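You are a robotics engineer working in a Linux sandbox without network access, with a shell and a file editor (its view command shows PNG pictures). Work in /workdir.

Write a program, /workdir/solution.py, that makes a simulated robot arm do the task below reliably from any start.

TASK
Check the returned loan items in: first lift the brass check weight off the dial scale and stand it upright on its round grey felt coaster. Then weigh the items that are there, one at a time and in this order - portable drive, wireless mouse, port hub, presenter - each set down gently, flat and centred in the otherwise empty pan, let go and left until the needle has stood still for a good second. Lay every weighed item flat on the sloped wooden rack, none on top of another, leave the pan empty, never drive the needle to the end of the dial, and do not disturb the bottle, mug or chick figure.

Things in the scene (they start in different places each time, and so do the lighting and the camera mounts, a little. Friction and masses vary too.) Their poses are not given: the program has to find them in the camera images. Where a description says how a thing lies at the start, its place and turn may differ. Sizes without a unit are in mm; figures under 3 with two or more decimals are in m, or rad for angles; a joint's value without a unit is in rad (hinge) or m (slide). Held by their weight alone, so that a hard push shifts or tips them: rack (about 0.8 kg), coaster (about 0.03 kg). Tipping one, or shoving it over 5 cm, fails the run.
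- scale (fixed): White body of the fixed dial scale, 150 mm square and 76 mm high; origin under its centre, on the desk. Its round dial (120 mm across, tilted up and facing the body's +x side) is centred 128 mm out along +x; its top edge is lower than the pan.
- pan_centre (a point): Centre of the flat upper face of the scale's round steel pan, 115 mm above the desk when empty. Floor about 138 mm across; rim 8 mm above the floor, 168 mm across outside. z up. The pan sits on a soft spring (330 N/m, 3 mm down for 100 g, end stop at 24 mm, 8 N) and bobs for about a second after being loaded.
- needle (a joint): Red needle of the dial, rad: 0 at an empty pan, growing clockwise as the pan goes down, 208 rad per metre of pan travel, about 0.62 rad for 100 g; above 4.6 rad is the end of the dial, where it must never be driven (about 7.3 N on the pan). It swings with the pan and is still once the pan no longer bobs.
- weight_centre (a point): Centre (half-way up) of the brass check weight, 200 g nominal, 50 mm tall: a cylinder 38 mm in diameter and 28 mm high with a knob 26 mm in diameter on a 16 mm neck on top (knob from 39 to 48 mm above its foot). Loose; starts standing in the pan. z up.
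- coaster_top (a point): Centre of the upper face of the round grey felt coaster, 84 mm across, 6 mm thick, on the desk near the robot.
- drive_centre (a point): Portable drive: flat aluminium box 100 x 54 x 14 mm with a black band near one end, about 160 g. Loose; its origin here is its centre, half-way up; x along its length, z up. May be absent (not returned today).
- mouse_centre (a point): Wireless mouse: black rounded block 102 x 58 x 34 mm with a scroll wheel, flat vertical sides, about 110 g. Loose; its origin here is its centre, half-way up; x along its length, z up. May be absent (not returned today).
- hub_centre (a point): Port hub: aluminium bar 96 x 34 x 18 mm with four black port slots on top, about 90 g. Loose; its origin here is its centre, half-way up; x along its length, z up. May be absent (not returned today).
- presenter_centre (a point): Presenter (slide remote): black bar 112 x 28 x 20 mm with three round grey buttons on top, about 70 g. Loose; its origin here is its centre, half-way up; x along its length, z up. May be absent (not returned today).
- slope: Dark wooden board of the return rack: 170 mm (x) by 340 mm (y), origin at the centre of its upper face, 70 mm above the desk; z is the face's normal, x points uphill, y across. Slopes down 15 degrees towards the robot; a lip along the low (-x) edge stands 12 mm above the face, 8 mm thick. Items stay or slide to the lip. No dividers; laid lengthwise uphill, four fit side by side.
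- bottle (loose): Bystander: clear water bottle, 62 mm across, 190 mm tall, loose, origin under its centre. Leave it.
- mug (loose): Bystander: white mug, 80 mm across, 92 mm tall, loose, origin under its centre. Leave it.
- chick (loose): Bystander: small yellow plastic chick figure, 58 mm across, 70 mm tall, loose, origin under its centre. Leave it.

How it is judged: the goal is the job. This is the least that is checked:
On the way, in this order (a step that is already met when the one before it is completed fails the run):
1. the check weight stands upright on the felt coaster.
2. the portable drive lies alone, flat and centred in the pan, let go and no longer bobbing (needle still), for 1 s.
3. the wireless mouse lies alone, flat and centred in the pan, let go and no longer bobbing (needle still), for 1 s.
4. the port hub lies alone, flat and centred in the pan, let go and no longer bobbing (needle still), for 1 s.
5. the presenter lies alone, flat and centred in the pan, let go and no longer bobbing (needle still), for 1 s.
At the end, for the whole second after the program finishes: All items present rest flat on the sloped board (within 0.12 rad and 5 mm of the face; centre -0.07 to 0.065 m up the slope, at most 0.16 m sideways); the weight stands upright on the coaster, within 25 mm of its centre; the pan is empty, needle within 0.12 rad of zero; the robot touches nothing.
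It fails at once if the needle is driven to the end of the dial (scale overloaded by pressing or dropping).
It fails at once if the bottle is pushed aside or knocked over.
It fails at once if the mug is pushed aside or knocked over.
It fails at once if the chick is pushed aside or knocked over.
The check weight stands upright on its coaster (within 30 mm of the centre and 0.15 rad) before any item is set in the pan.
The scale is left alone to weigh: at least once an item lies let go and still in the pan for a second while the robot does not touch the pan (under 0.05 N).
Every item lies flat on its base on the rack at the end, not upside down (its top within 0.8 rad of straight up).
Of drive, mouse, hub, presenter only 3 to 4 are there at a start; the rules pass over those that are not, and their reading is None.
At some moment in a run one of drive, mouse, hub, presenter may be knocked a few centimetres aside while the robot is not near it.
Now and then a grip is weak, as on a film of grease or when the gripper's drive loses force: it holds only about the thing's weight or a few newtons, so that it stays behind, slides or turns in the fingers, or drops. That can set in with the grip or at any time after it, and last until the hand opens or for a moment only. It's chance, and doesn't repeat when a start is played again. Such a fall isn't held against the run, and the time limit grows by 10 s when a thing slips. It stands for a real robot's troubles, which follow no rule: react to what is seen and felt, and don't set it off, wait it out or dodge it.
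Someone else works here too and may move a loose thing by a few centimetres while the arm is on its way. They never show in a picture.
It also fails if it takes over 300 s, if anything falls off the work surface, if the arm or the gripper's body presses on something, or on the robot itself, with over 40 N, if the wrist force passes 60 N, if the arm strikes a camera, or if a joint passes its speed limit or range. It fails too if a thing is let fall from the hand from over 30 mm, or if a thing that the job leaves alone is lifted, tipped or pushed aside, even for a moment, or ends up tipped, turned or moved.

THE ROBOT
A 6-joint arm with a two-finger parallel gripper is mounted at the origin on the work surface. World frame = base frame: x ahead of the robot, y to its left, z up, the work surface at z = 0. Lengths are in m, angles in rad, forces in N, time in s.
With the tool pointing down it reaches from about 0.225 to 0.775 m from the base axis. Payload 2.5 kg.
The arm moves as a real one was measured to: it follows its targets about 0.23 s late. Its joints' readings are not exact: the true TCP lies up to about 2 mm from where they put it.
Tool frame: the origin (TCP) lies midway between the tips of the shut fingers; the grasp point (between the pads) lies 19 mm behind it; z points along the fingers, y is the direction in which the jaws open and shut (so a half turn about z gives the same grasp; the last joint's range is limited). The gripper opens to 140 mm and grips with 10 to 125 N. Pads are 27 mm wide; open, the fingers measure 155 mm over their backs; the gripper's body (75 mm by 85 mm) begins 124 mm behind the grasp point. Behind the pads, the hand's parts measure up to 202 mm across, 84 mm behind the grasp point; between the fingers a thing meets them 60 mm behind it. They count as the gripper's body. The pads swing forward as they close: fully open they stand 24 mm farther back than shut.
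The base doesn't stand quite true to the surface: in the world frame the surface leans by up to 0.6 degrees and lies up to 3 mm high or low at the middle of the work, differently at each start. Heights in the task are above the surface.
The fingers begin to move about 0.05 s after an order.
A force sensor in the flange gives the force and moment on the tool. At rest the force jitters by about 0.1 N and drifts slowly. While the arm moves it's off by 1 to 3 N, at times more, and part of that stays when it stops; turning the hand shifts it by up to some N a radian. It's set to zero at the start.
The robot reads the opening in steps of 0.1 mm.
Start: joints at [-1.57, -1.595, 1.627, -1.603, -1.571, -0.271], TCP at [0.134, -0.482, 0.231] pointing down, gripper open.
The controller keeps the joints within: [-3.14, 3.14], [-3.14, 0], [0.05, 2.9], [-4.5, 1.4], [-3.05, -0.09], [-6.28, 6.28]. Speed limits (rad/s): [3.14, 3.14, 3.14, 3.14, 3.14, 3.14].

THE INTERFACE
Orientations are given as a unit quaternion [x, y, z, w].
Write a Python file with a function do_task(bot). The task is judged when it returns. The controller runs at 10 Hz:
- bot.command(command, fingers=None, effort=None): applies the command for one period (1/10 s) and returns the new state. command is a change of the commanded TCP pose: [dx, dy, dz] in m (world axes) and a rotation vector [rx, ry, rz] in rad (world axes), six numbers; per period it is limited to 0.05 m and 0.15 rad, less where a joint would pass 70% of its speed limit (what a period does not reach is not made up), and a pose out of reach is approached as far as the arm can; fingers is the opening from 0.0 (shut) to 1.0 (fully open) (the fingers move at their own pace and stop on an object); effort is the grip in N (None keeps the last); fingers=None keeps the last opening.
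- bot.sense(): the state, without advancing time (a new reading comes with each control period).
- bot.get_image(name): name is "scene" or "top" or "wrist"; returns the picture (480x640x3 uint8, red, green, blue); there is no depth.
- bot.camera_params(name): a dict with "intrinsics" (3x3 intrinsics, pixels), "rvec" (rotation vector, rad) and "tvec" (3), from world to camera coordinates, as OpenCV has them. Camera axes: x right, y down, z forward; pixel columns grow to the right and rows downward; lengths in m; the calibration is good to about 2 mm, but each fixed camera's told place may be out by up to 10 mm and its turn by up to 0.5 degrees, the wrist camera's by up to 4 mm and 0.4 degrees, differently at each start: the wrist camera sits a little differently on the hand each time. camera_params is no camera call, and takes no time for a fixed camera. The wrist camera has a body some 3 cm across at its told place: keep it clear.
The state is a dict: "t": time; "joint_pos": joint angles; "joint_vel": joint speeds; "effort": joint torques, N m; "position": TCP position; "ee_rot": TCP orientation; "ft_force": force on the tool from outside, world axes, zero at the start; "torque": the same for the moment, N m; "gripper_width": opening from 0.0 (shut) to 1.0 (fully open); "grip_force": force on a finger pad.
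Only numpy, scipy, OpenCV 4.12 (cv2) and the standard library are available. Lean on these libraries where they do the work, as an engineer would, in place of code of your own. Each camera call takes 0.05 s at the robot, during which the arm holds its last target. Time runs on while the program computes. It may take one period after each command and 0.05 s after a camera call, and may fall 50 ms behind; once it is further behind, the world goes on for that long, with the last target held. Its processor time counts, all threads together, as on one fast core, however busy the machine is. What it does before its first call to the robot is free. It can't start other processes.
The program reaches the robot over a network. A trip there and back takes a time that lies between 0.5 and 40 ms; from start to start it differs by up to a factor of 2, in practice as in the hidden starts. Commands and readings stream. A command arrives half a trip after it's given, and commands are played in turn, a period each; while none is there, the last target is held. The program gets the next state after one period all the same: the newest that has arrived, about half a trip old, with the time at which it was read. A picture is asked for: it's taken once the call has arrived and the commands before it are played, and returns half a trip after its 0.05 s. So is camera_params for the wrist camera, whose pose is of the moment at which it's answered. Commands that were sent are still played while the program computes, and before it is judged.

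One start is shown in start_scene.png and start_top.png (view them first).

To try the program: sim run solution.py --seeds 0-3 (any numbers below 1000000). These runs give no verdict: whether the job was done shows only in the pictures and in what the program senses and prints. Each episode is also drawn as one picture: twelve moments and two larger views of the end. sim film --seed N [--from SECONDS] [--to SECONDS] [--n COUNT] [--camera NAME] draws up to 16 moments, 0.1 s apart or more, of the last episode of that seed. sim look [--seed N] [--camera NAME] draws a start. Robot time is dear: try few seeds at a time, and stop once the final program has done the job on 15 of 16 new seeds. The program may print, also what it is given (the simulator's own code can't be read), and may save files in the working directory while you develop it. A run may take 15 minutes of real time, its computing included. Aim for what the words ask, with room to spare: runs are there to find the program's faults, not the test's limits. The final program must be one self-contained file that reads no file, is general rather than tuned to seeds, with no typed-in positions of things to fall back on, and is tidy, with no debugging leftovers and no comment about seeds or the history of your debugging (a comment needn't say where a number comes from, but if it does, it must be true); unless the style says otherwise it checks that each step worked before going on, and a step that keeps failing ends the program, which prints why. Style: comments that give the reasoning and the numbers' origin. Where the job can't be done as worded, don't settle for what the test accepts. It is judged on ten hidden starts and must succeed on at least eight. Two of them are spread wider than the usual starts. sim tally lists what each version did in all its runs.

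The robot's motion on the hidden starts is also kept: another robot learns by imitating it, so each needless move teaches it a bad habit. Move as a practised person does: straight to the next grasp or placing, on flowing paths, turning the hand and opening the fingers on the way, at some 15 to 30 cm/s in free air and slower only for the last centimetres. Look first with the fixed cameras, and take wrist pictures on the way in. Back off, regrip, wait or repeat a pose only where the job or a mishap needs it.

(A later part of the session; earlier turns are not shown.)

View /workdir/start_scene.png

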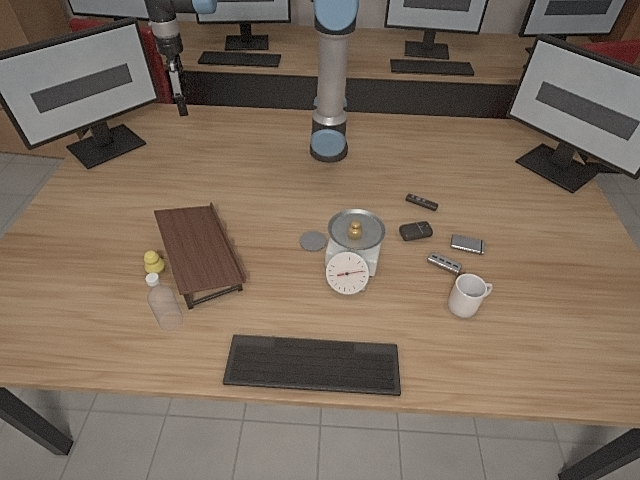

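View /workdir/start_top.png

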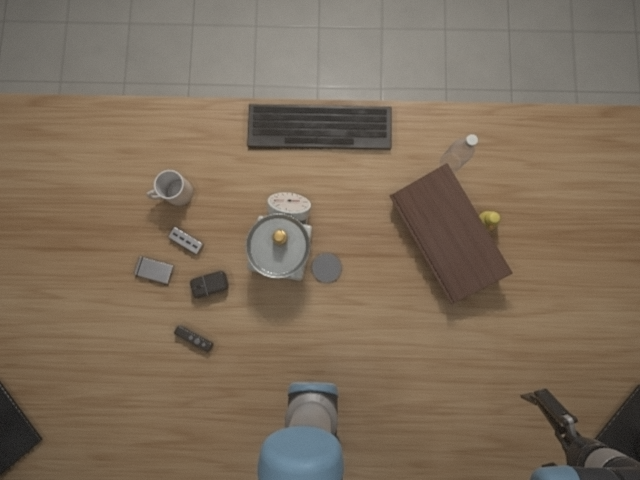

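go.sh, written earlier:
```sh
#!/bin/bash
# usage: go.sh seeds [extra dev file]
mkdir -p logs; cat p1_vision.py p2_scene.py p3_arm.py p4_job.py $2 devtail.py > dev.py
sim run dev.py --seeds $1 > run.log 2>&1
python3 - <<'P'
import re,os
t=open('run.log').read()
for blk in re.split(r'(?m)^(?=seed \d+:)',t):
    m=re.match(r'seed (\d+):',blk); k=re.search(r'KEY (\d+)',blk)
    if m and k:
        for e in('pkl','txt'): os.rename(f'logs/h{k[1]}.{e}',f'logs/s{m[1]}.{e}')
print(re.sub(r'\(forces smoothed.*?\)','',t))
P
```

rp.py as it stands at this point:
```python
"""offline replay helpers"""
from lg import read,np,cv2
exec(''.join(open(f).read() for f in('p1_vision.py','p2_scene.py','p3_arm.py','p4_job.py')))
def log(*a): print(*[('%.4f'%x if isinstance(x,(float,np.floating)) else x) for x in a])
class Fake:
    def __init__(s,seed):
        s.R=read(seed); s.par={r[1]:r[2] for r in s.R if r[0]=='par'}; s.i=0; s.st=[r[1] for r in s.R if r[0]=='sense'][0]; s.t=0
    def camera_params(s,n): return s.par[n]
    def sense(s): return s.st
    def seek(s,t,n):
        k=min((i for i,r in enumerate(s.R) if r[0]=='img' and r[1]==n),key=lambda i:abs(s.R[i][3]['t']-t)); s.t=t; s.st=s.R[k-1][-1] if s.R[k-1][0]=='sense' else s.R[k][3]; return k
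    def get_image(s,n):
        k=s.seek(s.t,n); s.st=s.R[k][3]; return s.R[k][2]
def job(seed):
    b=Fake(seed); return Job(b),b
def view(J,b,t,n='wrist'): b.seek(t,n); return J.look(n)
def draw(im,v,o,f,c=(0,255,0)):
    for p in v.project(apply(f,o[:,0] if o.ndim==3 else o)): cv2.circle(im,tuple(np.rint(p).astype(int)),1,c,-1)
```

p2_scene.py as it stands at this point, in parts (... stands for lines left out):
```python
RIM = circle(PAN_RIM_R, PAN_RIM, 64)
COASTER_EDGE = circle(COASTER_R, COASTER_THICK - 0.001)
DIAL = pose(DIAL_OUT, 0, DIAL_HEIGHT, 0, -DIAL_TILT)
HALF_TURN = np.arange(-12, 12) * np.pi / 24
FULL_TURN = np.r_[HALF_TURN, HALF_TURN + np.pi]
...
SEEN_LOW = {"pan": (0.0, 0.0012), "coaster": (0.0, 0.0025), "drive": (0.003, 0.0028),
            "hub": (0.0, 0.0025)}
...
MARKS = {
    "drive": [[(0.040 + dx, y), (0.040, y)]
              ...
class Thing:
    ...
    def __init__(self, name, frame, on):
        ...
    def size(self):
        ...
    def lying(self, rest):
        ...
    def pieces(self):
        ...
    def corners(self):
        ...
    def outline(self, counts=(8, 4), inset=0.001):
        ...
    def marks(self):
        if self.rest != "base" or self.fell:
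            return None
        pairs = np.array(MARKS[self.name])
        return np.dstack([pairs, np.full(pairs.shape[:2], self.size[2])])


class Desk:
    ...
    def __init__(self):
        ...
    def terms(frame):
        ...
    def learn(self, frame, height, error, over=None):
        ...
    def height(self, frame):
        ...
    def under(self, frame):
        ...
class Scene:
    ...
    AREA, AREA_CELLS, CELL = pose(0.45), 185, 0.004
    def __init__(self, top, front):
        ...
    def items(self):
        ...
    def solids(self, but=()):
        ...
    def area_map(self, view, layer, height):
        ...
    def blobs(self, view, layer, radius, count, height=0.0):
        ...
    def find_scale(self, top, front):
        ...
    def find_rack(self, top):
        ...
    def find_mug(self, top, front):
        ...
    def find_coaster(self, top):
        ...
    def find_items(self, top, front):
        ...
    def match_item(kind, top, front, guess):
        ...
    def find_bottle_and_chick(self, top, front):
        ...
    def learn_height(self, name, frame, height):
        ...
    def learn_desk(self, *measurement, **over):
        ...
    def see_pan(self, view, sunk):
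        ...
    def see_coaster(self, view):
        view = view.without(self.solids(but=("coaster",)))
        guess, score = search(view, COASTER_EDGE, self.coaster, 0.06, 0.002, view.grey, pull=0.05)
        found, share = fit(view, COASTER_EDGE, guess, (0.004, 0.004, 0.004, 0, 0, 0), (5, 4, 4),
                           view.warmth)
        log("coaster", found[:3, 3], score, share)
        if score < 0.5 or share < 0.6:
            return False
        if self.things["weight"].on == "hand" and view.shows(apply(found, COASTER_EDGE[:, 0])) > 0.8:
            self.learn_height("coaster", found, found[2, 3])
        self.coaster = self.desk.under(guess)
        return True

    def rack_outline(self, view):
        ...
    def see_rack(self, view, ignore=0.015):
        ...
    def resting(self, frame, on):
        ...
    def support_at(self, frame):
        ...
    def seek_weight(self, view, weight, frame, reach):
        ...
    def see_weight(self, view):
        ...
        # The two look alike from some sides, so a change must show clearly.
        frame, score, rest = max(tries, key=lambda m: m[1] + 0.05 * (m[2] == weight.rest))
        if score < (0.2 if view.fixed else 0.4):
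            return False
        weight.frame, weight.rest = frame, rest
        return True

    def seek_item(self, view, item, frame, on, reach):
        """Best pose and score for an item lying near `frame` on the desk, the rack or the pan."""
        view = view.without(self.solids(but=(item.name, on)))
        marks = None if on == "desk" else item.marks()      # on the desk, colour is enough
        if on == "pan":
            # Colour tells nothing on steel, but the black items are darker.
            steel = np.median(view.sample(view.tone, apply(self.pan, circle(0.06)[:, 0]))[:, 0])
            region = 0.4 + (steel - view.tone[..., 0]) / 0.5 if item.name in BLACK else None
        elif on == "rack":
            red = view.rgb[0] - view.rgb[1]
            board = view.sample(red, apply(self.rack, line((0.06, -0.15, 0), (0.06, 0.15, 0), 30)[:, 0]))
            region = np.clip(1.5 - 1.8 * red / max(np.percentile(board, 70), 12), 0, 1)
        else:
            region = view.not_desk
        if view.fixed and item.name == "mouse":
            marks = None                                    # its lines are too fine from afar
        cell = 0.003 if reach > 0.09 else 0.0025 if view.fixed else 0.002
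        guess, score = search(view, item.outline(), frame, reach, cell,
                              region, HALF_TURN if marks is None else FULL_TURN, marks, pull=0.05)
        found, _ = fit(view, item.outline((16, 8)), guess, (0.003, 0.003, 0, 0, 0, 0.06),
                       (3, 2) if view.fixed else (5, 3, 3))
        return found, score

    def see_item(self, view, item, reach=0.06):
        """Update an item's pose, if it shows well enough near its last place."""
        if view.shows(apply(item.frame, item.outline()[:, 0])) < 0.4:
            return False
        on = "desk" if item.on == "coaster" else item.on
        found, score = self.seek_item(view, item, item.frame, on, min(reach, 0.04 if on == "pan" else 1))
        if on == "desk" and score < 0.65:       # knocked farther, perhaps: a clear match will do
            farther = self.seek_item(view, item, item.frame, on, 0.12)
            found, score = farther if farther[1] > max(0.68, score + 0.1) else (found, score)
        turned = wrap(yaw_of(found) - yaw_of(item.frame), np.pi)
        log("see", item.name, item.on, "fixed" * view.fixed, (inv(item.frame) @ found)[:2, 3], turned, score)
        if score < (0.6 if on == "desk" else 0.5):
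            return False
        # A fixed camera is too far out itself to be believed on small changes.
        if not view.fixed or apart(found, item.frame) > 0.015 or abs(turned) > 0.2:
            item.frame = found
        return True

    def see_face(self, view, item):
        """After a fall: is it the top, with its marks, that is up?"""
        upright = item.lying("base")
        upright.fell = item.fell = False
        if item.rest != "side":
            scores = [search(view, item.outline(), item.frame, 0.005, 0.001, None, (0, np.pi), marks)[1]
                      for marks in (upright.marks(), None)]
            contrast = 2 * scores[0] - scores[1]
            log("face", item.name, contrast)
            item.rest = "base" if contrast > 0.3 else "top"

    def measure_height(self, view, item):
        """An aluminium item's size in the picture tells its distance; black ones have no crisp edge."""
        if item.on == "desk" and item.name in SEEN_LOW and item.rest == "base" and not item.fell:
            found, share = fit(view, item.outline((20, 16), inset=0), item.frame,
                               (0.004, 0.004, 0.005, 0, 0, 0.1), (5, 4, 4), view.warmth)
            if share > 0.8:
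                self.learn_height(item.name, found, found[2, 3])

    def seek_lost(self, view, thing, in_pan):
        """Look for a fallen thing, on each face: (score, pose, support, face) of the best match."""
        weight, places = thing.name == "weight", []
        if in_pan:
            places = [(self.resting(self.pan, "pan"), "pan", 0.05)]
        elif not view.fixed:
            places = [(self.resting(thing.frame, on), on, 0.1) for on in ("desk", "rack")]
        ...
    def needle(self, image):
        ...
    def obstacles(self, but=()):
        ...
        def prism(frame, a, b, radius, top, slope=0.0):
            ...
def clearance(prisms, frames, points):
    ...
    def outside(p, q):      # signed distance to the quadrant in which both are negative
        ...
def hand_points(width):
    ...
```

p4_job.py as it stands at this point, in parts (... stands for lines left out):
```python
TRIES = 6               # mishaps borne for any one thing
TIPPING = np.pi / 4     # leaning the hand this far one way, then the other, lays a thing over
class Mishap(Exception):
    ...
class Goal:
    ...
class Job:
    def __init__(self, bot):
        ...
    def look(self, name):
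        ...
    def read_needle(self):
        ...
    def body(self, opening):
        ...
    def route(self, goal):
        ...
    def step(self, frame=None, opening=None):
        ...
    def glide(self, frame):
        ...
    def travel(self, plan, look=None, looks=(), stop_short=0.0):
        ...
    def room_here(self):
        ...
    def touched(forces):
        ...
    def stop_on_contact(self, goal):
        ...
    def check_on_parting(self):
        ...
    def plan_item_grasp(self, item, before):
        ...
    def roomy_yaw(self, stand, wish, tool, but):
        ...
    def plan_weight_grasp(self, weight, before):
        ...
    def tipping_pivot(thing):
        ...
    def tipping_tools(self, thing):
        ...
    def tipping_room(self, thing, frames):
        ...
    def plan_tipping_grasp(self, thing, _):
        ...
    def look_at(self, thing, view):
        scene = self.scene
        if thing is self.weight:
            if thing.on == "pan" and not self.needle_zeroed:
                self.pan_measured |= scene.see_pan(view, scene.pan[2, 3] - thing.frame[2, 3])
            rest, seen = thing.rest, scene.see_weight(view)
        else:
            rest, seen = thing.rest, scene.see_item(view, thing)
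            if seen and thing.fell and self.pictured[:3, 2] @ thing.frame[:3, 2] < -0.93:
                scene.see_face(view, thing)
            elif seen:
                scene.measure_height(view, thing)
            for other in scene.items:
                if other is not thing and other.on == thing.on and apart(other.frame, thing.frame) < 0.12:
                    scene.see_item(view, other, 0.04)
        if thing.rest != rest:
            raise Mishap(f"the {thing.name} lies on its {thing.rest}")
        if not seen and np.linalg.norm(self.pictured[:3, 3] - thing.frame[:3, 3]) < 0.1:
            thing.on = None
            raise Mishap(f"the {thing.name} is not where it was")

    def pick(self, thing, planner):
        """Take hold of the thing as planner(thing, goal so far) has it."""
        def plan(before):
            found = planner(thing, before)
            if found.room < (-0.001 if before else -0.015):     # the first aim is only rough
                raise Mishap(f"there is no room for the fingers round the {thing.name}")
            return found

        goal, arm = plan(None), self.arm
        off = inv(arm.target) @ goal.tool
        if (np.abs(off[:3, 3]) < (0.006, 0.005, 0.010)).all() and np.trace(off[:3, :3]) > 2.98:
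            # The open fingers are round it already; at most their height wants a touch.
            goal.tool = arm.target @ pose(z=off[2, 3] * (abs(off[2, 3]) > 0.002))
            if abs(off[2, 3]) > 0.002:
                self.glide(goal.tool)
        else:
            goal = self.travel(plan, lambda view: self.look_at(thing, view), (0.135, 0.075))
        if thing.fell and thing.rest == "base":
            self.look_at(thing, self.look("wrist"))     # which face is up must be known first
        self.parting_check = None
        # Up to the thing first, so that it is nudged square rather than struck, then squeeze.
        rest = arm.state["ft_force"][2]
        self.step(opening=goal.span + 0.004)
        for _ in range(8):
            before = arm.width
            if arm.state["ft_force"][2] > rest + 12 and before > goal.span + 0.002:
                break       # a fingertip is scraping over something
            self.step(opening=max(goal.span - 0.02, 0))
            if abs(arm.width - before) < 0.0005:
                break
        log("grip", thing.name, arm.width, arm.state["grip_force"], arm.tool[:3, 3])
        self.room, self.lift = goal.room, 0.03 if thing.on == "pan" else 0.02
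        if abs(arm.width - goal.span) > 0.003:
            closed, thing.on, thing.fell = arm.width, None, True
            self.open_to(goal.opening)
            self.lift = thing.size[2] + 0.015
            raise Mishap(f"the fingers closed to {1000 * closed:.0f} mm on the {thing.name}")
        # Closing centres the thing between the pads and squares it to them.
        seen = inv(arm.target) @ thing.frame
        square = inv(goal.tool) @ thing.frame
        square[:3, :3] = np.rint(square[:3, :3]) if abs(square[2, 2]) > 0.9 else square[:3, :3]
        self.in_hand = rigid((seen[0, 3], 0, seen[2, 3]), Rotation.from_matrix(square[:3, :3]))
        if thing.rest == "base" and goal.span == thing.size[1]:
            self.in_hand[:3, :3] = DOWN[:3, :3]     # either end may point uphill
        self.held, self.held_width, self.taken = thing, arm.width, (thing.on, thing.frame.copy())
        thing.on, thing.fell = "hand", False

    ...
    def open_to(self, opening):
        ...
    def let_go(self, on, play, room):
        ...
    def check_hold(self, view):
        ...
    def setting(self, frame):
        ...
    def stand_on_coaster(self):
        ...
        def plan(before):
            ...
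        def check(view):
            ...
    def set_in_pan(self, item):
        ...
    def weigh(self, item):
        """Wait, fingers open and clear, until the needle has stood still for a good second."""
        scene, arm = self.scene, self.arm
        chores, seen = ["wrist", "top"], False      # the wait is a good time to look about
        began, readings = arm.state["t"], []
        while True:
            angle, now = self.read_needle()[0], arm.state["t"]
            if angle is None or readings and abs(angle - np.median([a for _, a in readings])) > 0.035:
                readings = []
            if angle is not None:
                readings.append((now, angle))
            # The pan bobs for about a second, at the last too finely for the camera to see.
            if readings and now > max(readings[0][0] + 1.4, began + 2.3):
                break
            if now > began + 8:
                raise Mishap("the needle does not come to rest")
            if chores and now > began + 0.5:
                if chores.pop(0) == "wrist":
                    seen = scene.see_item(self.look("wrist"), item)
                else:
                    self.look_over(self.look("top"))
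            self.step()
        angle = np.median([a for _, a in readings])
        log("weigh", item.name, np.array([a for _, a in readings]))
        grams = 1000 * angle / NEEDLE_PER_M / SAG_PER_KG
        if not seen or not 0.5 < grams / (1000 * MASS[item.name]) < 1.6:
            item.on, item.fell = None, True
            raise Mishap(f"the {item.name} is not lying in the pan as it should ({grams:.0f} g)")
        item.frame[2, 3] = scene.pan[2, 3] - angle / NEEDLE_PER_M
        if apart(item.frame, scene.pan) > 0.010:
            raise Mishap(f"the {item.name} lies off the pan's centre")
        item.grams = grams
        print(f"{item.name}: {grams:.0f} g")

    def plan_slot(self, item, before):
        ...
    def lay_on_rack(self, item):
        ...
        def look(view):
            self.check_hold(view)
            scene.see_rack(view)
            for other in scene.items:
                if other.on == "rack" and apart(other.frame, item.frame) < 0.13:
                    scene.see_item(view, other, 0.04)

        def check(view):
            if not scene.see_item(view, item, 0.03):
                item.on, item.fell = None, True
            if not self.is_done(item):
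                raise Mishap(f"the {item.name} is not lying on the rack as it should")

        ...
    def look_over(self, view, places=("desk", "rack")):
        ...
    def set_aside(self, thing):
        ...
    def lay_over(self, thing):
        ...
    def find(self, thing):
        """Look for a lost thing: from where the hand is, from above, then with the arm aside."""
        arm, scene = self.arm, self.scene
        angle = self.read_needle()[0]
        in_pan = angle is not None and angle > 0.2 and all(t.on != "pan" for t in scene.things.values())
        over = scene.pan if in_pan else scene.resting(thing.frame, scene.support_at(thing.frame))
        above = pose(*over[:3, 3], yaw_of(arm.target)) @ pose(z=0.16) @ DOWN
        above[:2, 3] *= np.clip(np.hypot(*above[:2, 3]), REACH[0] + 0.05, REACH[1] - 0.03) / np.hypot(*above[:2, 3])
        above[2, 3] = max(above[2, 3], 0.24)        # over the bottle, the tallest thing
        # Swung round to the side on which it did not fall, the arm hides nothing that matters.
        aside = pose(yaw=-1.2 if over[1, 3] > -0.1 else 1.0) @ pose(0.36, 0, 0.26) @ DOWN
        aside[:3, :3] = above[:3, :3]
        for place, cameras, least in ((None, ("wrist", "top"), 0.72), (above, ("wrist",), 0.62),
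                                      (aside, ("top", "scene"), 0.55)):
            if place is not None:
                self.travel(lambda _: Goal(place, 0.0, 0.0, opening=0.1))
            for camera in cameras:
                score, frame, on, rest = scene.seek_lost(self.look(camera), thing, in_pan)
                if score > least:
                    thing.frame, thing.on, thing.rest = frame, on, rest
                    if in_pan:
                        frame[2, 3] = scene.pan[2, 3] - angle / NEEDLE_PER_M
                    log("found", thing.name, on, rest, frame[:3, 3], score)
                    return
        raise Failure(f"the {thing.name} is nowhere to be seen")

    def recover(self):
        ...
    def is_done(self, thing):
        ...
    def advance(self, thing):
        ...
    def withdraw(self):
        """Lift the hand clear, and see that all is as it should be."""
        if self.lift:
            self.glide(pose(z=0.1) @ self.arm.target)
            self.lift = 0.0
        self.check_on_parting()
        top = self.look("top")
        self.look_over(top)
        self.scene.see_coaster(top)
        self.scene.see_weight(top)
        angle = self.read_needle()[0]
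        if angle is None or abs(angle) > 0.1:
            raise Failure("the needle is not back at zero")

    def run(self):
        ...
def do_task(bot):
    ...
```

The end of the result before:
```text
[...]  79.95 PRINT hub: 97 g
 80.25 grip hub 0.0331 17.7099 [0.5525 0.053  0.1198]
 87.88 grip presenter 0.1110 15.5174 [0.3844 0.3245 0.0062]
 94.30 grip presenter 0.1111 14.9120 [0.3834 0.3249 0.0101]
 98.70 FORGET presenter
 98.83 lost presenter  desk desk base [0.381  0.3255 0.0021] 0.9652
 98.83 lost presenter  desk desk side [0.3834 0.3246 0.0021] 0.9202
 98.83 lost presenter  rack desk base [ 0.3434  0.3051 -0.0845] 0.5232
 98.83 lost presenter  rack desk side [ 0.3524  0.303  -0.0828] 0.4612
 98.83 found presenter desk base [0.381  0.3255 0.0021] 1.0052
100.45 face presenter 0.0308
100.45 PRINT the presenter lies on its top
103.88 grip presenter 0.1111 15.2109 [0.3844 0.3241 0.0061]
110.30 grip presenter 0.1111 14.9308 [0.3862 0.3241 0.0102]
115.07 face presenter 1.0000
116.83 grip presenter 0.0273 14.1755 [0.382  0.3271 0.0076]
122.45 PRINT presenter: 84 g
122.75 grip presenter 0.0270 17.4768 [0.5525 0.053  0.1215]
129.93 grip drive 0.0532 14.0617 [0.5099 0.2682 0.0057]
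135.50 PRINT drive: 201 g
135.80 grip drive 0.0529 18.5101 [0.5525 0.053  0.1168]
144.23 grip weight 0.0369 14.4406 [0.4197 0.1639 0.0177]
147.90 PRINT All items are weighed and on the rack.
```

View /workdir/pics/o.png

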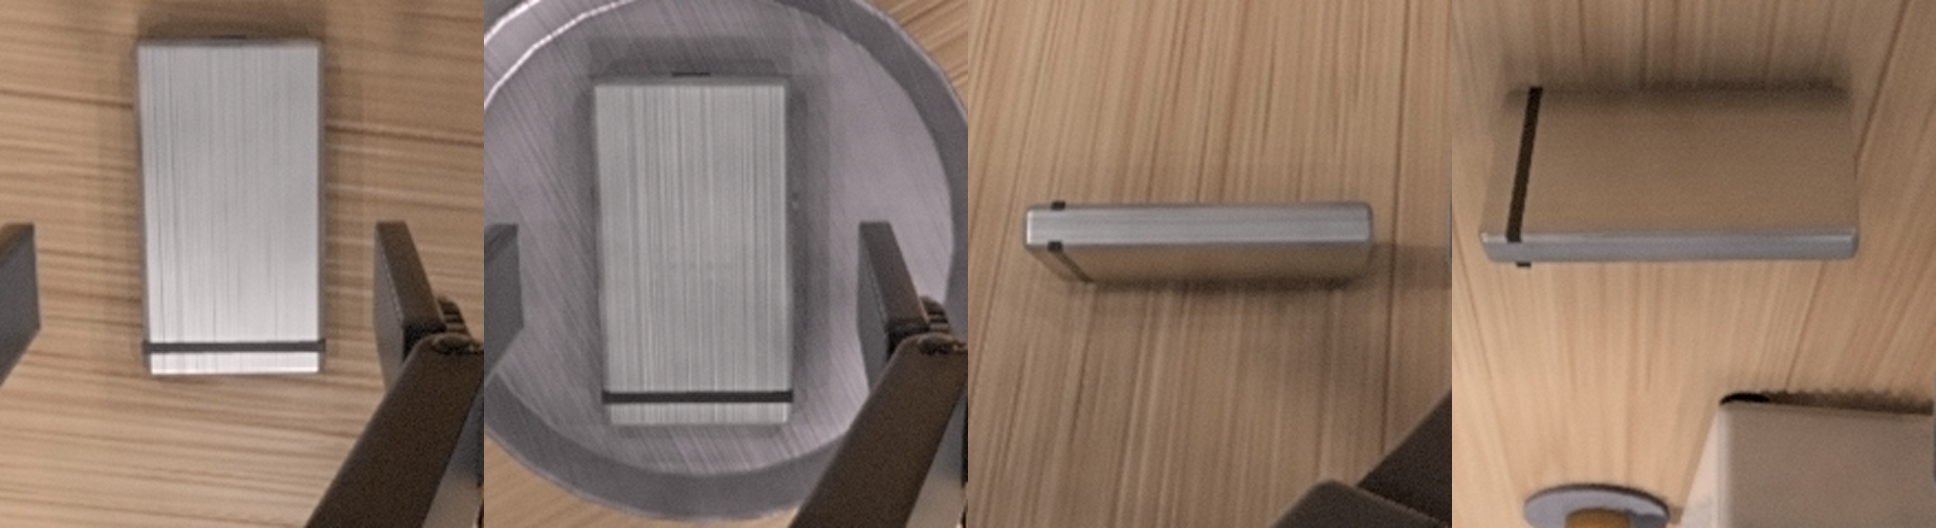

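```bash
cd /workdir; grep -E "coaster|weight" logs/s16.txt | cut -c1-150| tail -14; python3 - <<'E'
t=open('p2_scene.py').read()
t=t.replace('''        if self.rest != "base" or self.fell:
            return None
        pairs = np.array(MARKS[self.name])
        return np.dstack([pairs, np.full(pairs.shape[:2], self.size[2])])''','''        pairs = np.array(MARKS[self.name])
        return np.dstack([pairs, np.full(pairs.shape[:2], self.size[2])])''')
i=t.index("    def seek_item("); j=t.index("    def measure_height")
t=t[:i]+'''    def seek_item(self, view, item, frame, on, reach):
        """Best pose and score for an item lying near `frame` on the given support."""
        view = view.without(self.solids(but=(item.name, on)))
        if on == "pan":
            # Colour tells nothing on steel, but the black items are darker.
            steel = np.median(view.sample(view.tone, apply(self.pan, circle(0.06)[:, 0]))[:, 0])
            region = 0.4 + (steel - view.tone[..., 0]) / 0.5 if item.name in BLACK else None
        elif on == "rack":
            red = view.rgb[0] - view.rgb[1]
            board = view.sample(red, apply(self.rack, line((0.06, -0.15, 0), (0.06, 0.15, 0), 30)[:, 0]))
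            region = np.clip(1.5 - 1.8 * red / max(np.percentile(board, 70), 12), 0, 1)
        else:
            region = view.not_desk
        # On the desk colour is enough. Elsewhere the marks help, if they are up and not too
        # fine to see, as the mouse's are from afar.
        marked = (on in ("pan", "rack") and item.rest == "base"
                  and not (view.fixed and item.name == "mouse"))
        kinds = [(FULL_TURN, item.marks())] * marked + [(HALF_TURN, None)] * (item.fell or not marked)
        cell = 0.003 if reach > 0.09 else 0.0025 if view.fixed else 0.002
        guess, score = max((search(view, item.outline(), frame, reach, cell, region, yaws, marks, 0.05)
                            for yaws, marks in kinds), key=lambda match: match[1])
        found, _ = fit(view, item.outline((16, 8)), guess, (0.003, 0.003, 0, 0, 0, 0.06),
                       (3, 2) if view.fixed else (5, 3, 3))
        return found, score

    def see_item(self, view, item, reach=0.05, farther=0.12):
        """Update an item's pose, if it shows near its last place or clearly somewhat farther off."""
        shown = view.shows(apply(item.frame, item.outline()[:, 0]))
        if shown < 0.4:
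            return False
        least = 0.5 if item.on in ("pan", "rack") else 0.6
        found, score = self.seek_item(view, item, item.frame, item.on, reach)
        if score < least + 0.05 and farther and item.on != "pan":
            other = self.seek_item(view, item, item.frame, item.on, farther)
            found, score = other if other[1] > max(least, score) + 0.08 else (found, score)
        turned = wrap(yaw_of(found) - yaw_of(item.frame), np.pi)
        log("see", item.name, item.on, "fixed" * view.fixed, (inv(item.frame) @ found)[:2, 3], turned, score, shown)
        if score < least:
            return False
        # A fixed camera is too far out itself to be believed on small changes.
        if not view.fixed or apart(found, item.frame) > 0.015 or abs(turned) > 0.2:
            item.frame = found
        return True

    def see_face(self, view, item):
        """After a fall, from close above: is it the top, with its marks, that is up?

        The drive's band shows on both its large faces, so either passes for its top.
        """
        def match(rest, marks=None):
            return search(view, item.lying(rest).outline(), item.frame, 0.008, 0.001,
                          view.not_desk if item.on == "desk" else None, (0, np.pi), marks)

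        terms = 2 if item.on == "desk" else 1       # that each score is the mean of, marks aside
        flat, on_side = match("top"), match("side")
        contrast = (terms + 1) * match("base", item.lying("base").marks())[1] - terms * flat[1]
        log("face", item.name, contrast, flat[1], on_side[1])
        item.fell, item.rest = False, "base" if contrast > 0.35 else "top"
        if item.rest == "top" and on_side[1] > flat[1]:
            item.rest, item.frame = "side", on_side[0]

'''+t[j:]
t=t.replace("if score < 0.5 or share < 0.6:","if score < 0.45 or share < 0.6:")
open('p2_scene.py','w').write(t)
t=open('p4_job.py').read()
t=t.replace("scene.see_item(view, other, 0.04)\n        if thing.rest","scene.see_item(view, other, 0.04, farther=0)\n        if thing.rest")
t=t.replace("scene.see_item(view, other, 0.04)","scene.see_item(view, other, 0.05, farther=0)").replace("scene.see_item(view, item, 0.03)","scene.see_item(view, item, 0.03, farther=0)")
t=t.replace('''seen = scene.see_item(self.look("wrist"), item)''','''seen = scene.see_item(self.look("wrist"), item, 0.04)''')
t=t.replace('("top", "scene"), 0.55)','("top", "scene"), 0.5)')
t=t.replace('''        self.scene.see_coaster(top)
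        self.scene.see_weight(top)
''','''        weight = self.weight
        if top.shows(apply(weight.frame, weight.corners())) > 0.9:
            self.scene.see_coaster(top)
            if not self.scene.see_weight(top) or not self.is_done(weight):
                weight.on, weight.fell = None, True
                raise Mishap("the weight is no longer on its coaster")
''')
t=t.replace('''        if thing.fell and thing.rest == "base":
''','''        if thing.fell and thing.rest == "base":
''')
open('p4_job.py','w').write(t)
E
./go.sh 20-31 | grep -vE "KEY|drawn|printed| g$"
```

```text
 15.26 coaster [0.4416 0.1637 0.003 ] 0.3969 0.0000
 15.82 coaster [0.4136 0.1837 0.003 ] 0.2864 0.0000
 17.75 coaster [0.4382 0.1634 0.0038] 0.4783 1.0000
 17.75 weight  [(np.float64(0.92), 'base')] [-0.0005  0.0005]
140.54 coaster [0.4389 0.1572 0.0035] 0.6373 1.0000
140.54 weight fixed [(np.float64(0.62), 'base')] [-0.0001 -0.0022]
142.67 weight  [(np.float64(0.91), 'base')] [0.001  0.0053]
143.03 weight  [(np.float64(0.93), 'base')] [-0.0004 -0.0014]
144.23 grip weight 0.0369 14.4406 [0.4197 0.1639 0.0177]
144.89 coaster [0.4395 0.1605 0.0034] 0.6833 1.0000
147.72 coaster [0.4396 0.1607 0.004 ] 0.9050 1.0000
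147.72 weight  [(np.float64(0.92), 'base')] [ 0.0013 -0.0007]
147.83 coaster [0.4396 0.1597 0.0034] 0.2000 0.0000
147.83 weight fixed [(0.0, 'base')] [0. 0.]
seed 20: ran (57.35 s, 1.02 s of it while the program computed)
  peaks : {'wrist_N': 4.23, 'joint_speed': 0.36}; upsets: ['coaster was moved 26 mm at 3.4 s']
    All items are weighed and on the rack.
seed 21: ran (64.28 s, 1.57 s of it while the program computed)
  peaks : {'wrist_N': 5.97, 'joint_speed': 0.2}; upsets: ['drive knocked at 47.7 s']
    All items are weighed and on the rack.
seed 22: ran (69.48 s, 2.54 s of it while the program computed)
  peaks : {'wrist_N': 5.22, 'joint_speed': 0.24}
    the mouse slipped in the fingers
    the presenter has moved in the fingers
    All items are weighed and on the rack.
seed 23: ran (66.52 s, 2.01 s of it while the program computed)
  peaks : {'wrist_N': 5.06, 'joint_speed': 0.41}; upsets: ['coaster was moved 27 mm at 2.6 s', 'presenter knocked at 36.3 s']
    the grip on the mouse is weak
    All items are weighed and on the rack.
seed 24: ran (73.1 s, 2.68 s of it while the program computed)
  peaks : {'wrist_N': 19.78, 'joint_speed': 0.46}; upsets: ['coaster was moved 35 mm at 4.4 s', 'hub knocked at 38.7 s']
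    the presenter is not lying on the rack as it should
    the presenter is not lying on the rack as it should
    All items are weighed and on the rack.
seed 25: ran (50.93 s, 1.48 s of it while the program computed)
  peaks : {'wrist_N': 3.78, 'joint_speed': 0.27}
    All items are weighed and on the rack.
seed 26: ran (65.66 s, 0.87 s of it while the program computed)
  peaks : {'wrist_N': 14.42, 'joint_speed': 0.38}; upsets: ['drive knocked at 60.2 s']
    the grip on the mouse is weak
    All items are weighed and on the rack.
seed 27: ran (67.28 s, 2.3 s of it while the program computed)
  peaks : {'wrist_N': 10.6, 'joint_speed': 0.41}; upsets: ['coaster was moved 32 mm at 2.9 s']
    All items are weighed and on the rack.
seed 28: ran (67.94 s, 0.67 s of it while the program computed)
  peaks : {'wrist_N': 5.78, 'joint_speed': 0.22}; upsets: ['hub knocked at 33.1 s']
    the grip on the mouse is weak
    the grip on the hub is weak
    All items are weighed and on the rack.
seed 29: ran (52.18 s, 0.78 s of it while the program computed)
  peaks : {'wrist_N': 8.11, 'joint_speed': 0.38}; upsets: ['hub knocked at 36.8 s']
    All items are weighed and on the rack.
seed 30: ran (1.84 s, 0.36 s of it while the program computed)
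  peaks : {'wrist_N': 0.03, 'joint_speed': 0.0}
    Stopped: only 2 items are to be seen, and at least 3 are there.
seed 31: ran (64.68 s, 1.23 s of it while the program computed)
  peaks : {'wrist_N': 5.1, 'joint_speed': 0.44}; upsets: ['coaster was moved 18 mm at 4.4 s', 'presenter knocked at 40.0 s']
    All items are weighed and on the rack.
12 run
```

```bash
cd /workdir && cat p1_vision.py
```

```bash
cd /workdir && cat p2_scene.py
```

```bash
cd /workdir && cat p3_arm.py; cat go.sh devtail.py rp.py lg.py t5.py
```

```bash
cd /workdir && head -330 p4_job.py
```

```bash
cd /workdir && tail -n +331 p4_job.py
```

```bash
cd /workdir && cat logs/s30.txt; echo; cat logs/s24.txt; sim tally
```

```text
import collections
import copy
import itertools
from dataclasses import dataclass
from functools import cached_property

import cv2
import numpy as np
from scipy import ndimage, optimize
from scipy.spatial.transform import Rotation, Slerp

cv2.setNumThreads(1)    # processor time counts over all threads, so more of them gain nothing

# ---------------------------------------------------------------------------------------------
# Sizes (m). They are the task's unless a comment says otherwise.
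# ---------------------------------------------------------------------------------------------
ITEMS = {                                   # in weighing order: length, width, height
    "drive": (0.100, 0.054, 0.014),
    "mouse": (0.102, 0.058, 0.034),
    "hub": (0.096, 0.034, 0.018),
    "presenter": (0.112, 0.028, 0.020),
}
MASS = {"weight": 0.200, "drive": 0.160, "mouse": 0.110, "hub": 0.090, "presenter": 0.070}
BLACK = ("mouse", "presenter")
BEVEL = {"drive": 0.002, "mouse": 0.008, "hub": 0.002, "presenter": 0.003}  # judged from pictures
PAN_HEIGHT, PAN_FLOOR_R, PAN_RIM_R, PAN_RIM = 0.115, 0.069, 0.084, 0.008
SAG_PER_KG = 9.81 / 330.0                   # the pan's spring
NEEDLE_PER_M = 208.0
DIAL_R = 0.060
DIAL_OUT, DIAL_HEIGHT, DIAL_TILT = 0.122, 0.070, np.pi / 4      # its face, fitted to pictures
WEIGHT_R, WEIGHT_BODY, KNOB_R, WEIGHT_TALL = 0.019, 0.028, 0.013, 0.050
COASTER_R, COASTER_THICK = 0.042, 0.006
RACK_HALF, RACK_HEIGHT, RACK_SLOPE = (0.085, 0.170), 0.070, np.radians(15)
LIP_HIGH, LIP_THICK = 0.012, 0.008          # the lip stands outside the board's low edge
BOARD_THICK = 0.010                         # judged from pictures
MUG_R, MUG_TALL, BOTTLE_R, BOTTLE_TALL, CHICK_R, CHICK_TALL = 0.04, 0.092, 0.031, 0.19, 0.029, 0.07
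FULL_OPEN, PAD_HALF, PAD_THICK = 0.140, 0.0135, 0.0075
REACH = (0.225, 0.775)

def log(*a): pass


UP = np.array([0.0, 0.0, 1.0])


class Failure(Exception):
    """A step that cannot be done, or keeps failing: ends the program."""


# ---------------------------------------------------------------------------------------------
# Geometry. A pose is a 4x4 matrix; a thing's pose is that of the centre of its underside.
# ---------------------------------------------------------------------------------------------
def pose(x=0.0, y=0.0, z=0.0, yaw=0.0, pitch=0.0):
    """Shift, turn about z, then raise the x axis by `pitch`."""
    c, s, cp, sp = np.cos(yaw), np.sin(yaw), np.cos(pitch), np.sin(pitch)
    return np.array([[c * cp, -s, -c * sp, x], [s * cp, c, -s * sp, y], [sp, 0, cp, z],
                     [0, 0, 0, 1.0]])


def rigid(shift, rotation):
    out = np.eye(4)
    out[:3, :3], out[:3, 3] = rotation.as_matrix(), shift
    return out


def apply(frame, points):
    return np.asarray(points) @ frame[:3, :3].T + frame[:3, 3]


def yaw_of(frame):
    return np.arctan2(frame[1, 0], frame[0, 0])


def wrap(angle, period=2 * np.pi):
    return (angle + period / 2) % period - period / 2


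def apart(a, b):
    """Horizontal distance between two poses."""
    return np.hypot(*(a[:2, 3] - b[:2, 3]))


inv = np.linalg.inv


# An outline is an (n, 2, 3) array: points on an edge, and the edge's direction at each.
# Closed outlines run anticlockwise, so that their outside is on the right.
def line(start, end, count):
    start, end = np.array(start, float), np.array(end, float)
    points = start + (np.arange(count)[:, None] + 0.5) / count * (end - start)
    along = (end - start) / np.linalg.norm(end - start)
    return np.stack([points, np.broadcast_to(along, points.shape)], axis=1)


def circle(radius, z=0.0, count=48):
    angle = np.arange(count) * 2 * np.pi / count
    c, s, zero = np.cos(angle), np.sin(angle), np.zeros(count)
    return np.stack([np.c_[radius * c, radius * s, zero + z], np.c_[-s, c, zero]], axis=1)


def rectangle(length, width, z=0.0, corner=0.0, counts=(12, 8)):
    a, b, (n, m) = length / 2, width / 2, counts
    u, v = a - corner, b - corner
    return np.concatenate([line((-u, -b, z), (u, -b, z), n), line((a, -v, z), (a, v, z), m),
                           line((u, b, z), (-u, b, z), n), line((-a, v, z), (-a, -v, z), m)])


def carried(frame, outline):
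    return np.stack([apply(frame, outline[:, 0]), outline[:, 1] @ frame[:3, :3].T], axis=1)


def cylinder(radius, low, high):
    return np.vstack([circle(radius, z, 12)[:, 0] for z in (low, high)])


def box_corners(xs, ys, zs):
    return np.array(list(itertools.product(xs, ys, zs)), float)


def swing(width):
    """How far the fingertips stand behind the TCP at this opening.

    The pads ride on 100 mm links; the starting angle of -0.049 rad is the one that gives the
    task's 24 mm at full opening. Touching the desk at 84 mm bore the curve out to 0.5 mm.
    """
    return 0.1 * (np.cos(-0.049) - np.cos(np.arcsin(np.sin(-0.049) + width / 0.2)))


def hand_parts(width):
    """Corners of convex pieces that enclose the fingers, in the tool frame.

    The links' sizes are read from pictures of the hand, and agree with the task's 202 mm.
    """
    inner, tip = width / 2, -swing(width)
    parts = []
    for side in (-1, 1):
        pad = box_corners((-PAD_HALF, PAD_HALF), (inner, inner + PAD_THICK), (tip, tip - 0.066))
        bracket = box_corners((-PAD_HALF, PAD_HALF), (inner, inner + 0.016),
                              (tip - 0.042, tip - 0.080))
        joint = box_corners((-0.019, 0.019), (inner + 0.002, inner + 0.033),
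                            (tip - 0.070, tip - 0.086))
        knuckle = box_corners((-0.019, 0.019), (0.005, 0.068), (-0.160,))
        parts += [p * (1, side, 1) for p in (pad, bracket, np.vstack([joint, knuckle]))]
    return parts


def arm_parts(state):
    """Corners of generous convex pieces round the arm and hand, for masking fixed pictures."""
    base, shoulder, elbow = state["joint_pos"][:3]
    tool = rigid(state["position"], Rotation.from_quat(state["ee_rot"]))
    # The published link lengths of a UR5e, which this arm looks like.
    hip = np.array([0, 0, 0.1625])
    knee = hip + 0.425 * np.array([np.cos(shoulder), 0, -np.sin(shoulder)])
    wrist = knee + 0.392 * np.array([np.cos(shoulder + elbow), 0, -np.sin(shoulder + elbow)])
    aside = np.array([0, 0.135, 0])
    chain = apply(pose(yaw=base), [0 * hip, hip, hip + aside, knee + aside, knee, wrist,
                                   wrist + aside])
    chain = np.vstack([chain, apply(tool, [[0, 0, -0.33], [0, 0, -0.20]])])
    ball = 0.09 * np.vstack([np.eye(3), -np.eye(3), box_corners(*[(-0.7, 0.7)] * 3)])
    links = [np.vstack([a + ball, b + ball]) for a, b in zip(chain, chain[1:])]
    return links + [apply(tool, p) for p in hand_parts(state["gripper_width"] * FULL_OPEN)]


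# ---------------------------------------------------------------------------------------------
# Pictures
# ---------------------------------------------------------------------------------------------
class View:
    """A picture and the pose of the camera that took it."""

    def __init__(self, image, intrinsics, frame, fixed=True):
        self.image, self.intrinsics, self.frame, self.fixed = image, intrinsics, frame, fixed
        self.to_camera = inv(frame)
        self.clear = np.ones(image.shape[:2], np.uint8)     # 0 where something hides the scene

    def moved(self, change):
        other = copy.copy(self)
        other.frame = change @ self.frame
        other.to_camera = inv(other.frame)
        return other

    def project(self, points):
        rays = apply(self.to_camera, points) @ self.intrinsics.T
        return rays[..., :2] / np.maximum(rays[..., 2:], 1e-3)

    def hide(self, corners, margin=5):
        hull = cv2.convexHull(np.clip(self.project(corners), -4e3, 4e3).astype(np.int32))
        cv2.fillConvexPoly(self.clear, hull, 0)
        cv2.polylines(self.clear, [hull], True, 0, 2 * margin)

    def without(self, solids):
        """The same view, sharing its layers, with the given convex solids hidden."""
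        _ = self.tone, self.not_desk, self.grey
        other = copy.copy(self)
        other.clear = self.clear.copy()
        for corners in solids:
            other.hide(corners, margin=1)
        return other

    def onto(self, points, height):
        """Where points seem to lie, if they are taken to be at the given height."""
        eye = self.frame[:3, 3]
        return eye + (points - eye) * (height - eye[2]) / (points[..., 2:] - eye[2])

    def shows(self, points):
        """The share of the points that are in plain view."""
        return self.sample(self.clear, points).mean()

    def sample(self, layer, points):
        return self.at(layer, self.project(points))

    @staticmethod
    def at(layer, pixels):
        flat = np.atleast_2d(pixels).astype(np.float32)
        flat = flat[None] if flat.ndim == 2 else flat
        values = cv2.remap(layer, flat, None, cv2.INTER_LINEAR)
        return values.reshape(pixels.shape[:-1] + layer.shape[2:])

    def rectify(self, layer, frame, cells, cell):
        """`layer` as it lies in the frame's xy plane; rows run along y, columns along x."""
        grid = np.array([[cell, 0, -cells * cell], [0, cell, -cells * cell], [0, 0, 0], [0, 0, 1]])
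        homography = self.intrinsics @ (self.to_camera @ frame @ grid)[:3]
        return cv2.warpPerspective(layer, homography, (2 * cells + 1,) * 2,
                                   flags=cv2.INTER_LINEAR | cv2.WARP_INVERSE_MAP)

    @cached_property
    def rgb(self):
        return cv2.split(cv2.GaussianBlur(self.image.astype(np.float32), (5, 5), 0.7))

    @cached_property
    def light(self):
        red, green, blue = self.rgb
        return 0.3 * red + 0.59 * green + 0.11 * blue

    @cached_property
    def wood(self):
        """Brightness and red-minus-blue of the desk, the commonest warm thing in any picture."""
        light, warmth = self.light[::8, ::8], (self.rgb[0] - self.rgb[2])[::8, ::8]
        warm = warmth > 0.6 * np.percentile(warmth, 85)
        return float(np.median(light[warm])), float(np.median(warmth[warm]))

    @cached_property
    def warmth(self):
        """Red minus blue, 1 on the desk and 0 on anything white, grey or black."""
        return (self.rgb[0] - self.rgb[2]) / self.wood[1]

    @cached_property
    def grey(self):
        """1 on colourless things, 0 on wood, also where that lies in shadow."""
        shade = np.clip(self.light / self.wood[0], 0.7, 1.1)
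        return np.clip((0.85 - self.warmth / shade) / 0.5, 0, 1)

    @cached_property
    def not_desk(self):
        """1 on the rack as well as on colourless things: the rack's wood is red, not ochre."""
        ochre = cv2.blur(self.rgb[1] - self.rgb[2], (3, 3))
        shade = np.clip(self.light / self.wood[0], 0.7, 1.1)
        return np.clip((0.78 - ochre / np.percentile(ochre[::8, ::8], 75) / shade) / 0.3, 0, 1)

    @cached_property
    def yellow(self):
        """1 on brass and on the chick: green stands far higher above blue than in wood."""
        _, green, blue = self.rgb
        share = (green - blue) / (green + 20)
        return np.clip((share / np.percentile(share[::8, ::8], 75) - 1.15) / 0.3, 0, 1)

    @cached_property
    def tone(self):
        """Log brightness and warmth: a step in either is an edge."""
        return cv2.merge([np.log(self.light + 20), 0.7 * self.warmth])


def search(view, outline, frame, reach, cell, region, yaws=(0.0,), marks=None, pull=0.0):
    """The pose within `reach` of `frame` at which a flat outline matches best, and its score.

    The score, at best 1, is the mean of: the share of the outline that lies on edges; by how much
    the `region` layer is higher just inside it than just outside; and, with `marks` (pairs of
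    points), by how much the first of each pair is brighter than the second. Between near-equal
    matches `pull` (one number, or one each for x and y) favours the one nearer to `frame`.
    """
    points, outward = outline[:, 0], outline[:, 1][:, [1, 0, 2]] * (1, -1, 0)
    shifts = int(round(reach / cell))
    cells, size = shifts + int(np.hypot(*points[:, :2].T).max() / cell) + 6, 2 * shifts + 1

    def windows(layer):
        return np.lib.stride_tricks.sliding_window_view(layer, (size, size), axis=(-2, -1))

    def visible(plane):
        return cv2.erode(view.rectify(view.clear, plane, cells, cell), np.ones((3, 3))) > 0

    # Edge energy is taken on a grid twice as fine, so that thin lines count as well as steps.
    plane = frame @ pose(z=points[:, 2].mean())
    tone = cv2.GaussianBlur(view.rectify(view.tone, plane, 2 * cells, cell / 2), (5, 5), 0.8)
    dx, dy = cv2.Sobel(tone, -1, 1, 0, scale=0.5), cv2.Sobel(tone, -1, 0, 1, scale=0.5)
    xx, xy, yy = (cv2.pyrDown(p[..., 0] + p[..., 1]) for p in (dx * dx, dx * dy, dy * dy))
    angles = np.arange(12, dtype=np.float32)[:, None, None] * np.float32(np.pi / 12)
    c, s, clear = np.cos(angles), np.sin(angles), visible(plane)
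    across = np.sqrt(np.abs(c * c * xx + 2 * c * s * xy + s * s * yy))
    # A step of 0.3 counts in full; what is hidden counts as a poor match, not as none.
    edges = windows(np.where(clear, np.minimum(across / 0.3, 1), 0.4))
    contrasts = []
    if region is not None:
        contrasts.append((windows(np.where(clear, view.rectify(region, plane, cells, cell), 0.4)),
                          np.stack([points - 2.5 * cell * outward, points + 3.5 * cell * outward], 1)))
    if marks is not None:
        plane = frame @ pose(z=marks[0, 0, 2])
        bright = view.rectify(view.tone, plane, cells, cell)[..., 0] / 0.35
        contrasts.append((windows(np.where(visible(plane), bright, np.nan)), marks))

    scores = []
    for yaw in yaws:
        turn = pose(yaw=yaw)[:2, :3].T / cell
        facing = np.rint((np.arctan2(outward[:, 1], outward[:, 0]) + yaw) * 12 / np.pi).astype(int)
        col, row = np.rint(points @ turn).astype(int).T + cells - shifts
        score = edges[facing % 12, row, col].mean(axis=0)
        for layer, pairs in contrasts:
            col, row = np.rint(pairs @ turn).astype(int).T + cells - shifts
            steps = np.clip(layer[row[0], col[0]] - layer[row[1], col[1]], -1, 1)
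            score += np.where(steps == steps, steps, 0.2).mean(axis=0)
        scores.append(score / (1 + len(contrasts)))
    away = np.mgrid[-shifts:shifts + 1, -shifts:shifts + 1][::-1].T / max(shifts, 1)
    cost = np.linalg.norm(away * pull, axis=2).T
    k, row, col = np.unravel_index(np.argmax(scores - cost), np.shape(scores))
    found = frame @ pose((col - shifts) * cell, (row - shifts) * cell, 0, yaws[k])
    return found, float(scores[k][row, col])


def fit(view, outline, frame, freedom, reaches=(5, 3, 2), layer=None):
    """Slide a 3-D outline onto the picture's edges.

    `freedom` is how far the pose may be expected to be out along and about its own axes (six
    numbers, 0 holds one fixed); `reaches` is how far each round looks for edges, in pixels.
    Returns the pose and the share of the visible outline that then lies on an edge.
    """
    layer = view.tone if layer is None else layer
    freedom = np.array(freedom, float)
    points, along = outline[:, 0], outline[:, 1]
    change = np.zeros(6)

    def moved(step):
        return frame @ rigid(step[:3], Rotation.from_rotvec(step[3:]))

    for reach in reaches:
        here = moved(change)
        pixels = view.project(apply(here, points))
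        tangent = view.project(apply(here, points + 1e-4 * along)) - pixels
        normal = tangent[:, ::-1] * (1, -1) / (np.linalg.norm(tangent, axis=1)[:, None] + 1e-12)
        offsets = np.arange(-reach - 1, reach + 1.1, 0.5)
        probes = pixels[:, None] + offsets[None, :, None] * normal[:, None]
        visible = view.at(view.clear, probes).min(axis=1) > 0
        if visible.sum() < 0.25 * len(points):
            return frame, 0.0
        profile = view.at(layer, probes).reshape(len(points), len(offsets), -1)
        step = np.linalg.norm(profile[:, 4:] - profile[:, :-4], axis=2)
        offsets = offsets[2:-2]
        # The centre of the strongest step, nearer ones preferred.
        liked = step * np.exp(-0.5 * (offsets / (1.5 * reach)) ** 2)
        peak = np.maximum(liked - 0.75 * liked.max(axis=1, keepdims=True), 0)
        peak *= np.abs(offsets - offsets[liked.argmax(axis=1)][:, None]) <= 2
        miss = peak @ offsets / (peak.sum(axis=1) + 1e-9)
        strength = np.minimum(step.max(axis=1) / 0.15, 1) * visible
        slopes = np.stack([((view.project(apply(moved(change + 1e-3 * freedom * unit), points))
                             - pixels) * normal).sum(axis=1) / 1e-3 for unit in np.eye(6)], axis=1)
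        so_far, left = change / np.maximum(freedom, 1e-12), miss
        for _ in range(4):      # reweighted least squares, so that stray edges lose their say
            weight = strength / (1 + (left / (0.4 * reach)) ** 2)
            update = np.linalg.solve(slopes.T * weight @ slopes + np.eye(6),
                                     slopes.T * weight @ miss - so_far)
            left = miss - slopes @ update
        change += update * freedom
    return moved(change), float((strength * (np.abs(left) < 1.5)).sum() / visible.sum())


def peak_of(layer, frame, cell):
    """Pose and value of the highest cell of a map that is centred on `frame`."""
    row, col = np.array(np.unravel_index(layer.argmax(), layer.shape))
    middle = layer.shape[0] // 2
    return frame @ pose((col - middle) * cell, (row - middle) * cell), layer.max()


def disc_mean(layer, radius, cell):
    size = 2 * int(round(radius / cell)) + 1
    disc = cv2.getStructuringElement(cv2.MORPH_ELLIPSE, (size, size)).astype(np.float32)
    return cv2.filter2D(layer, -1, disc / disc.sum())
```

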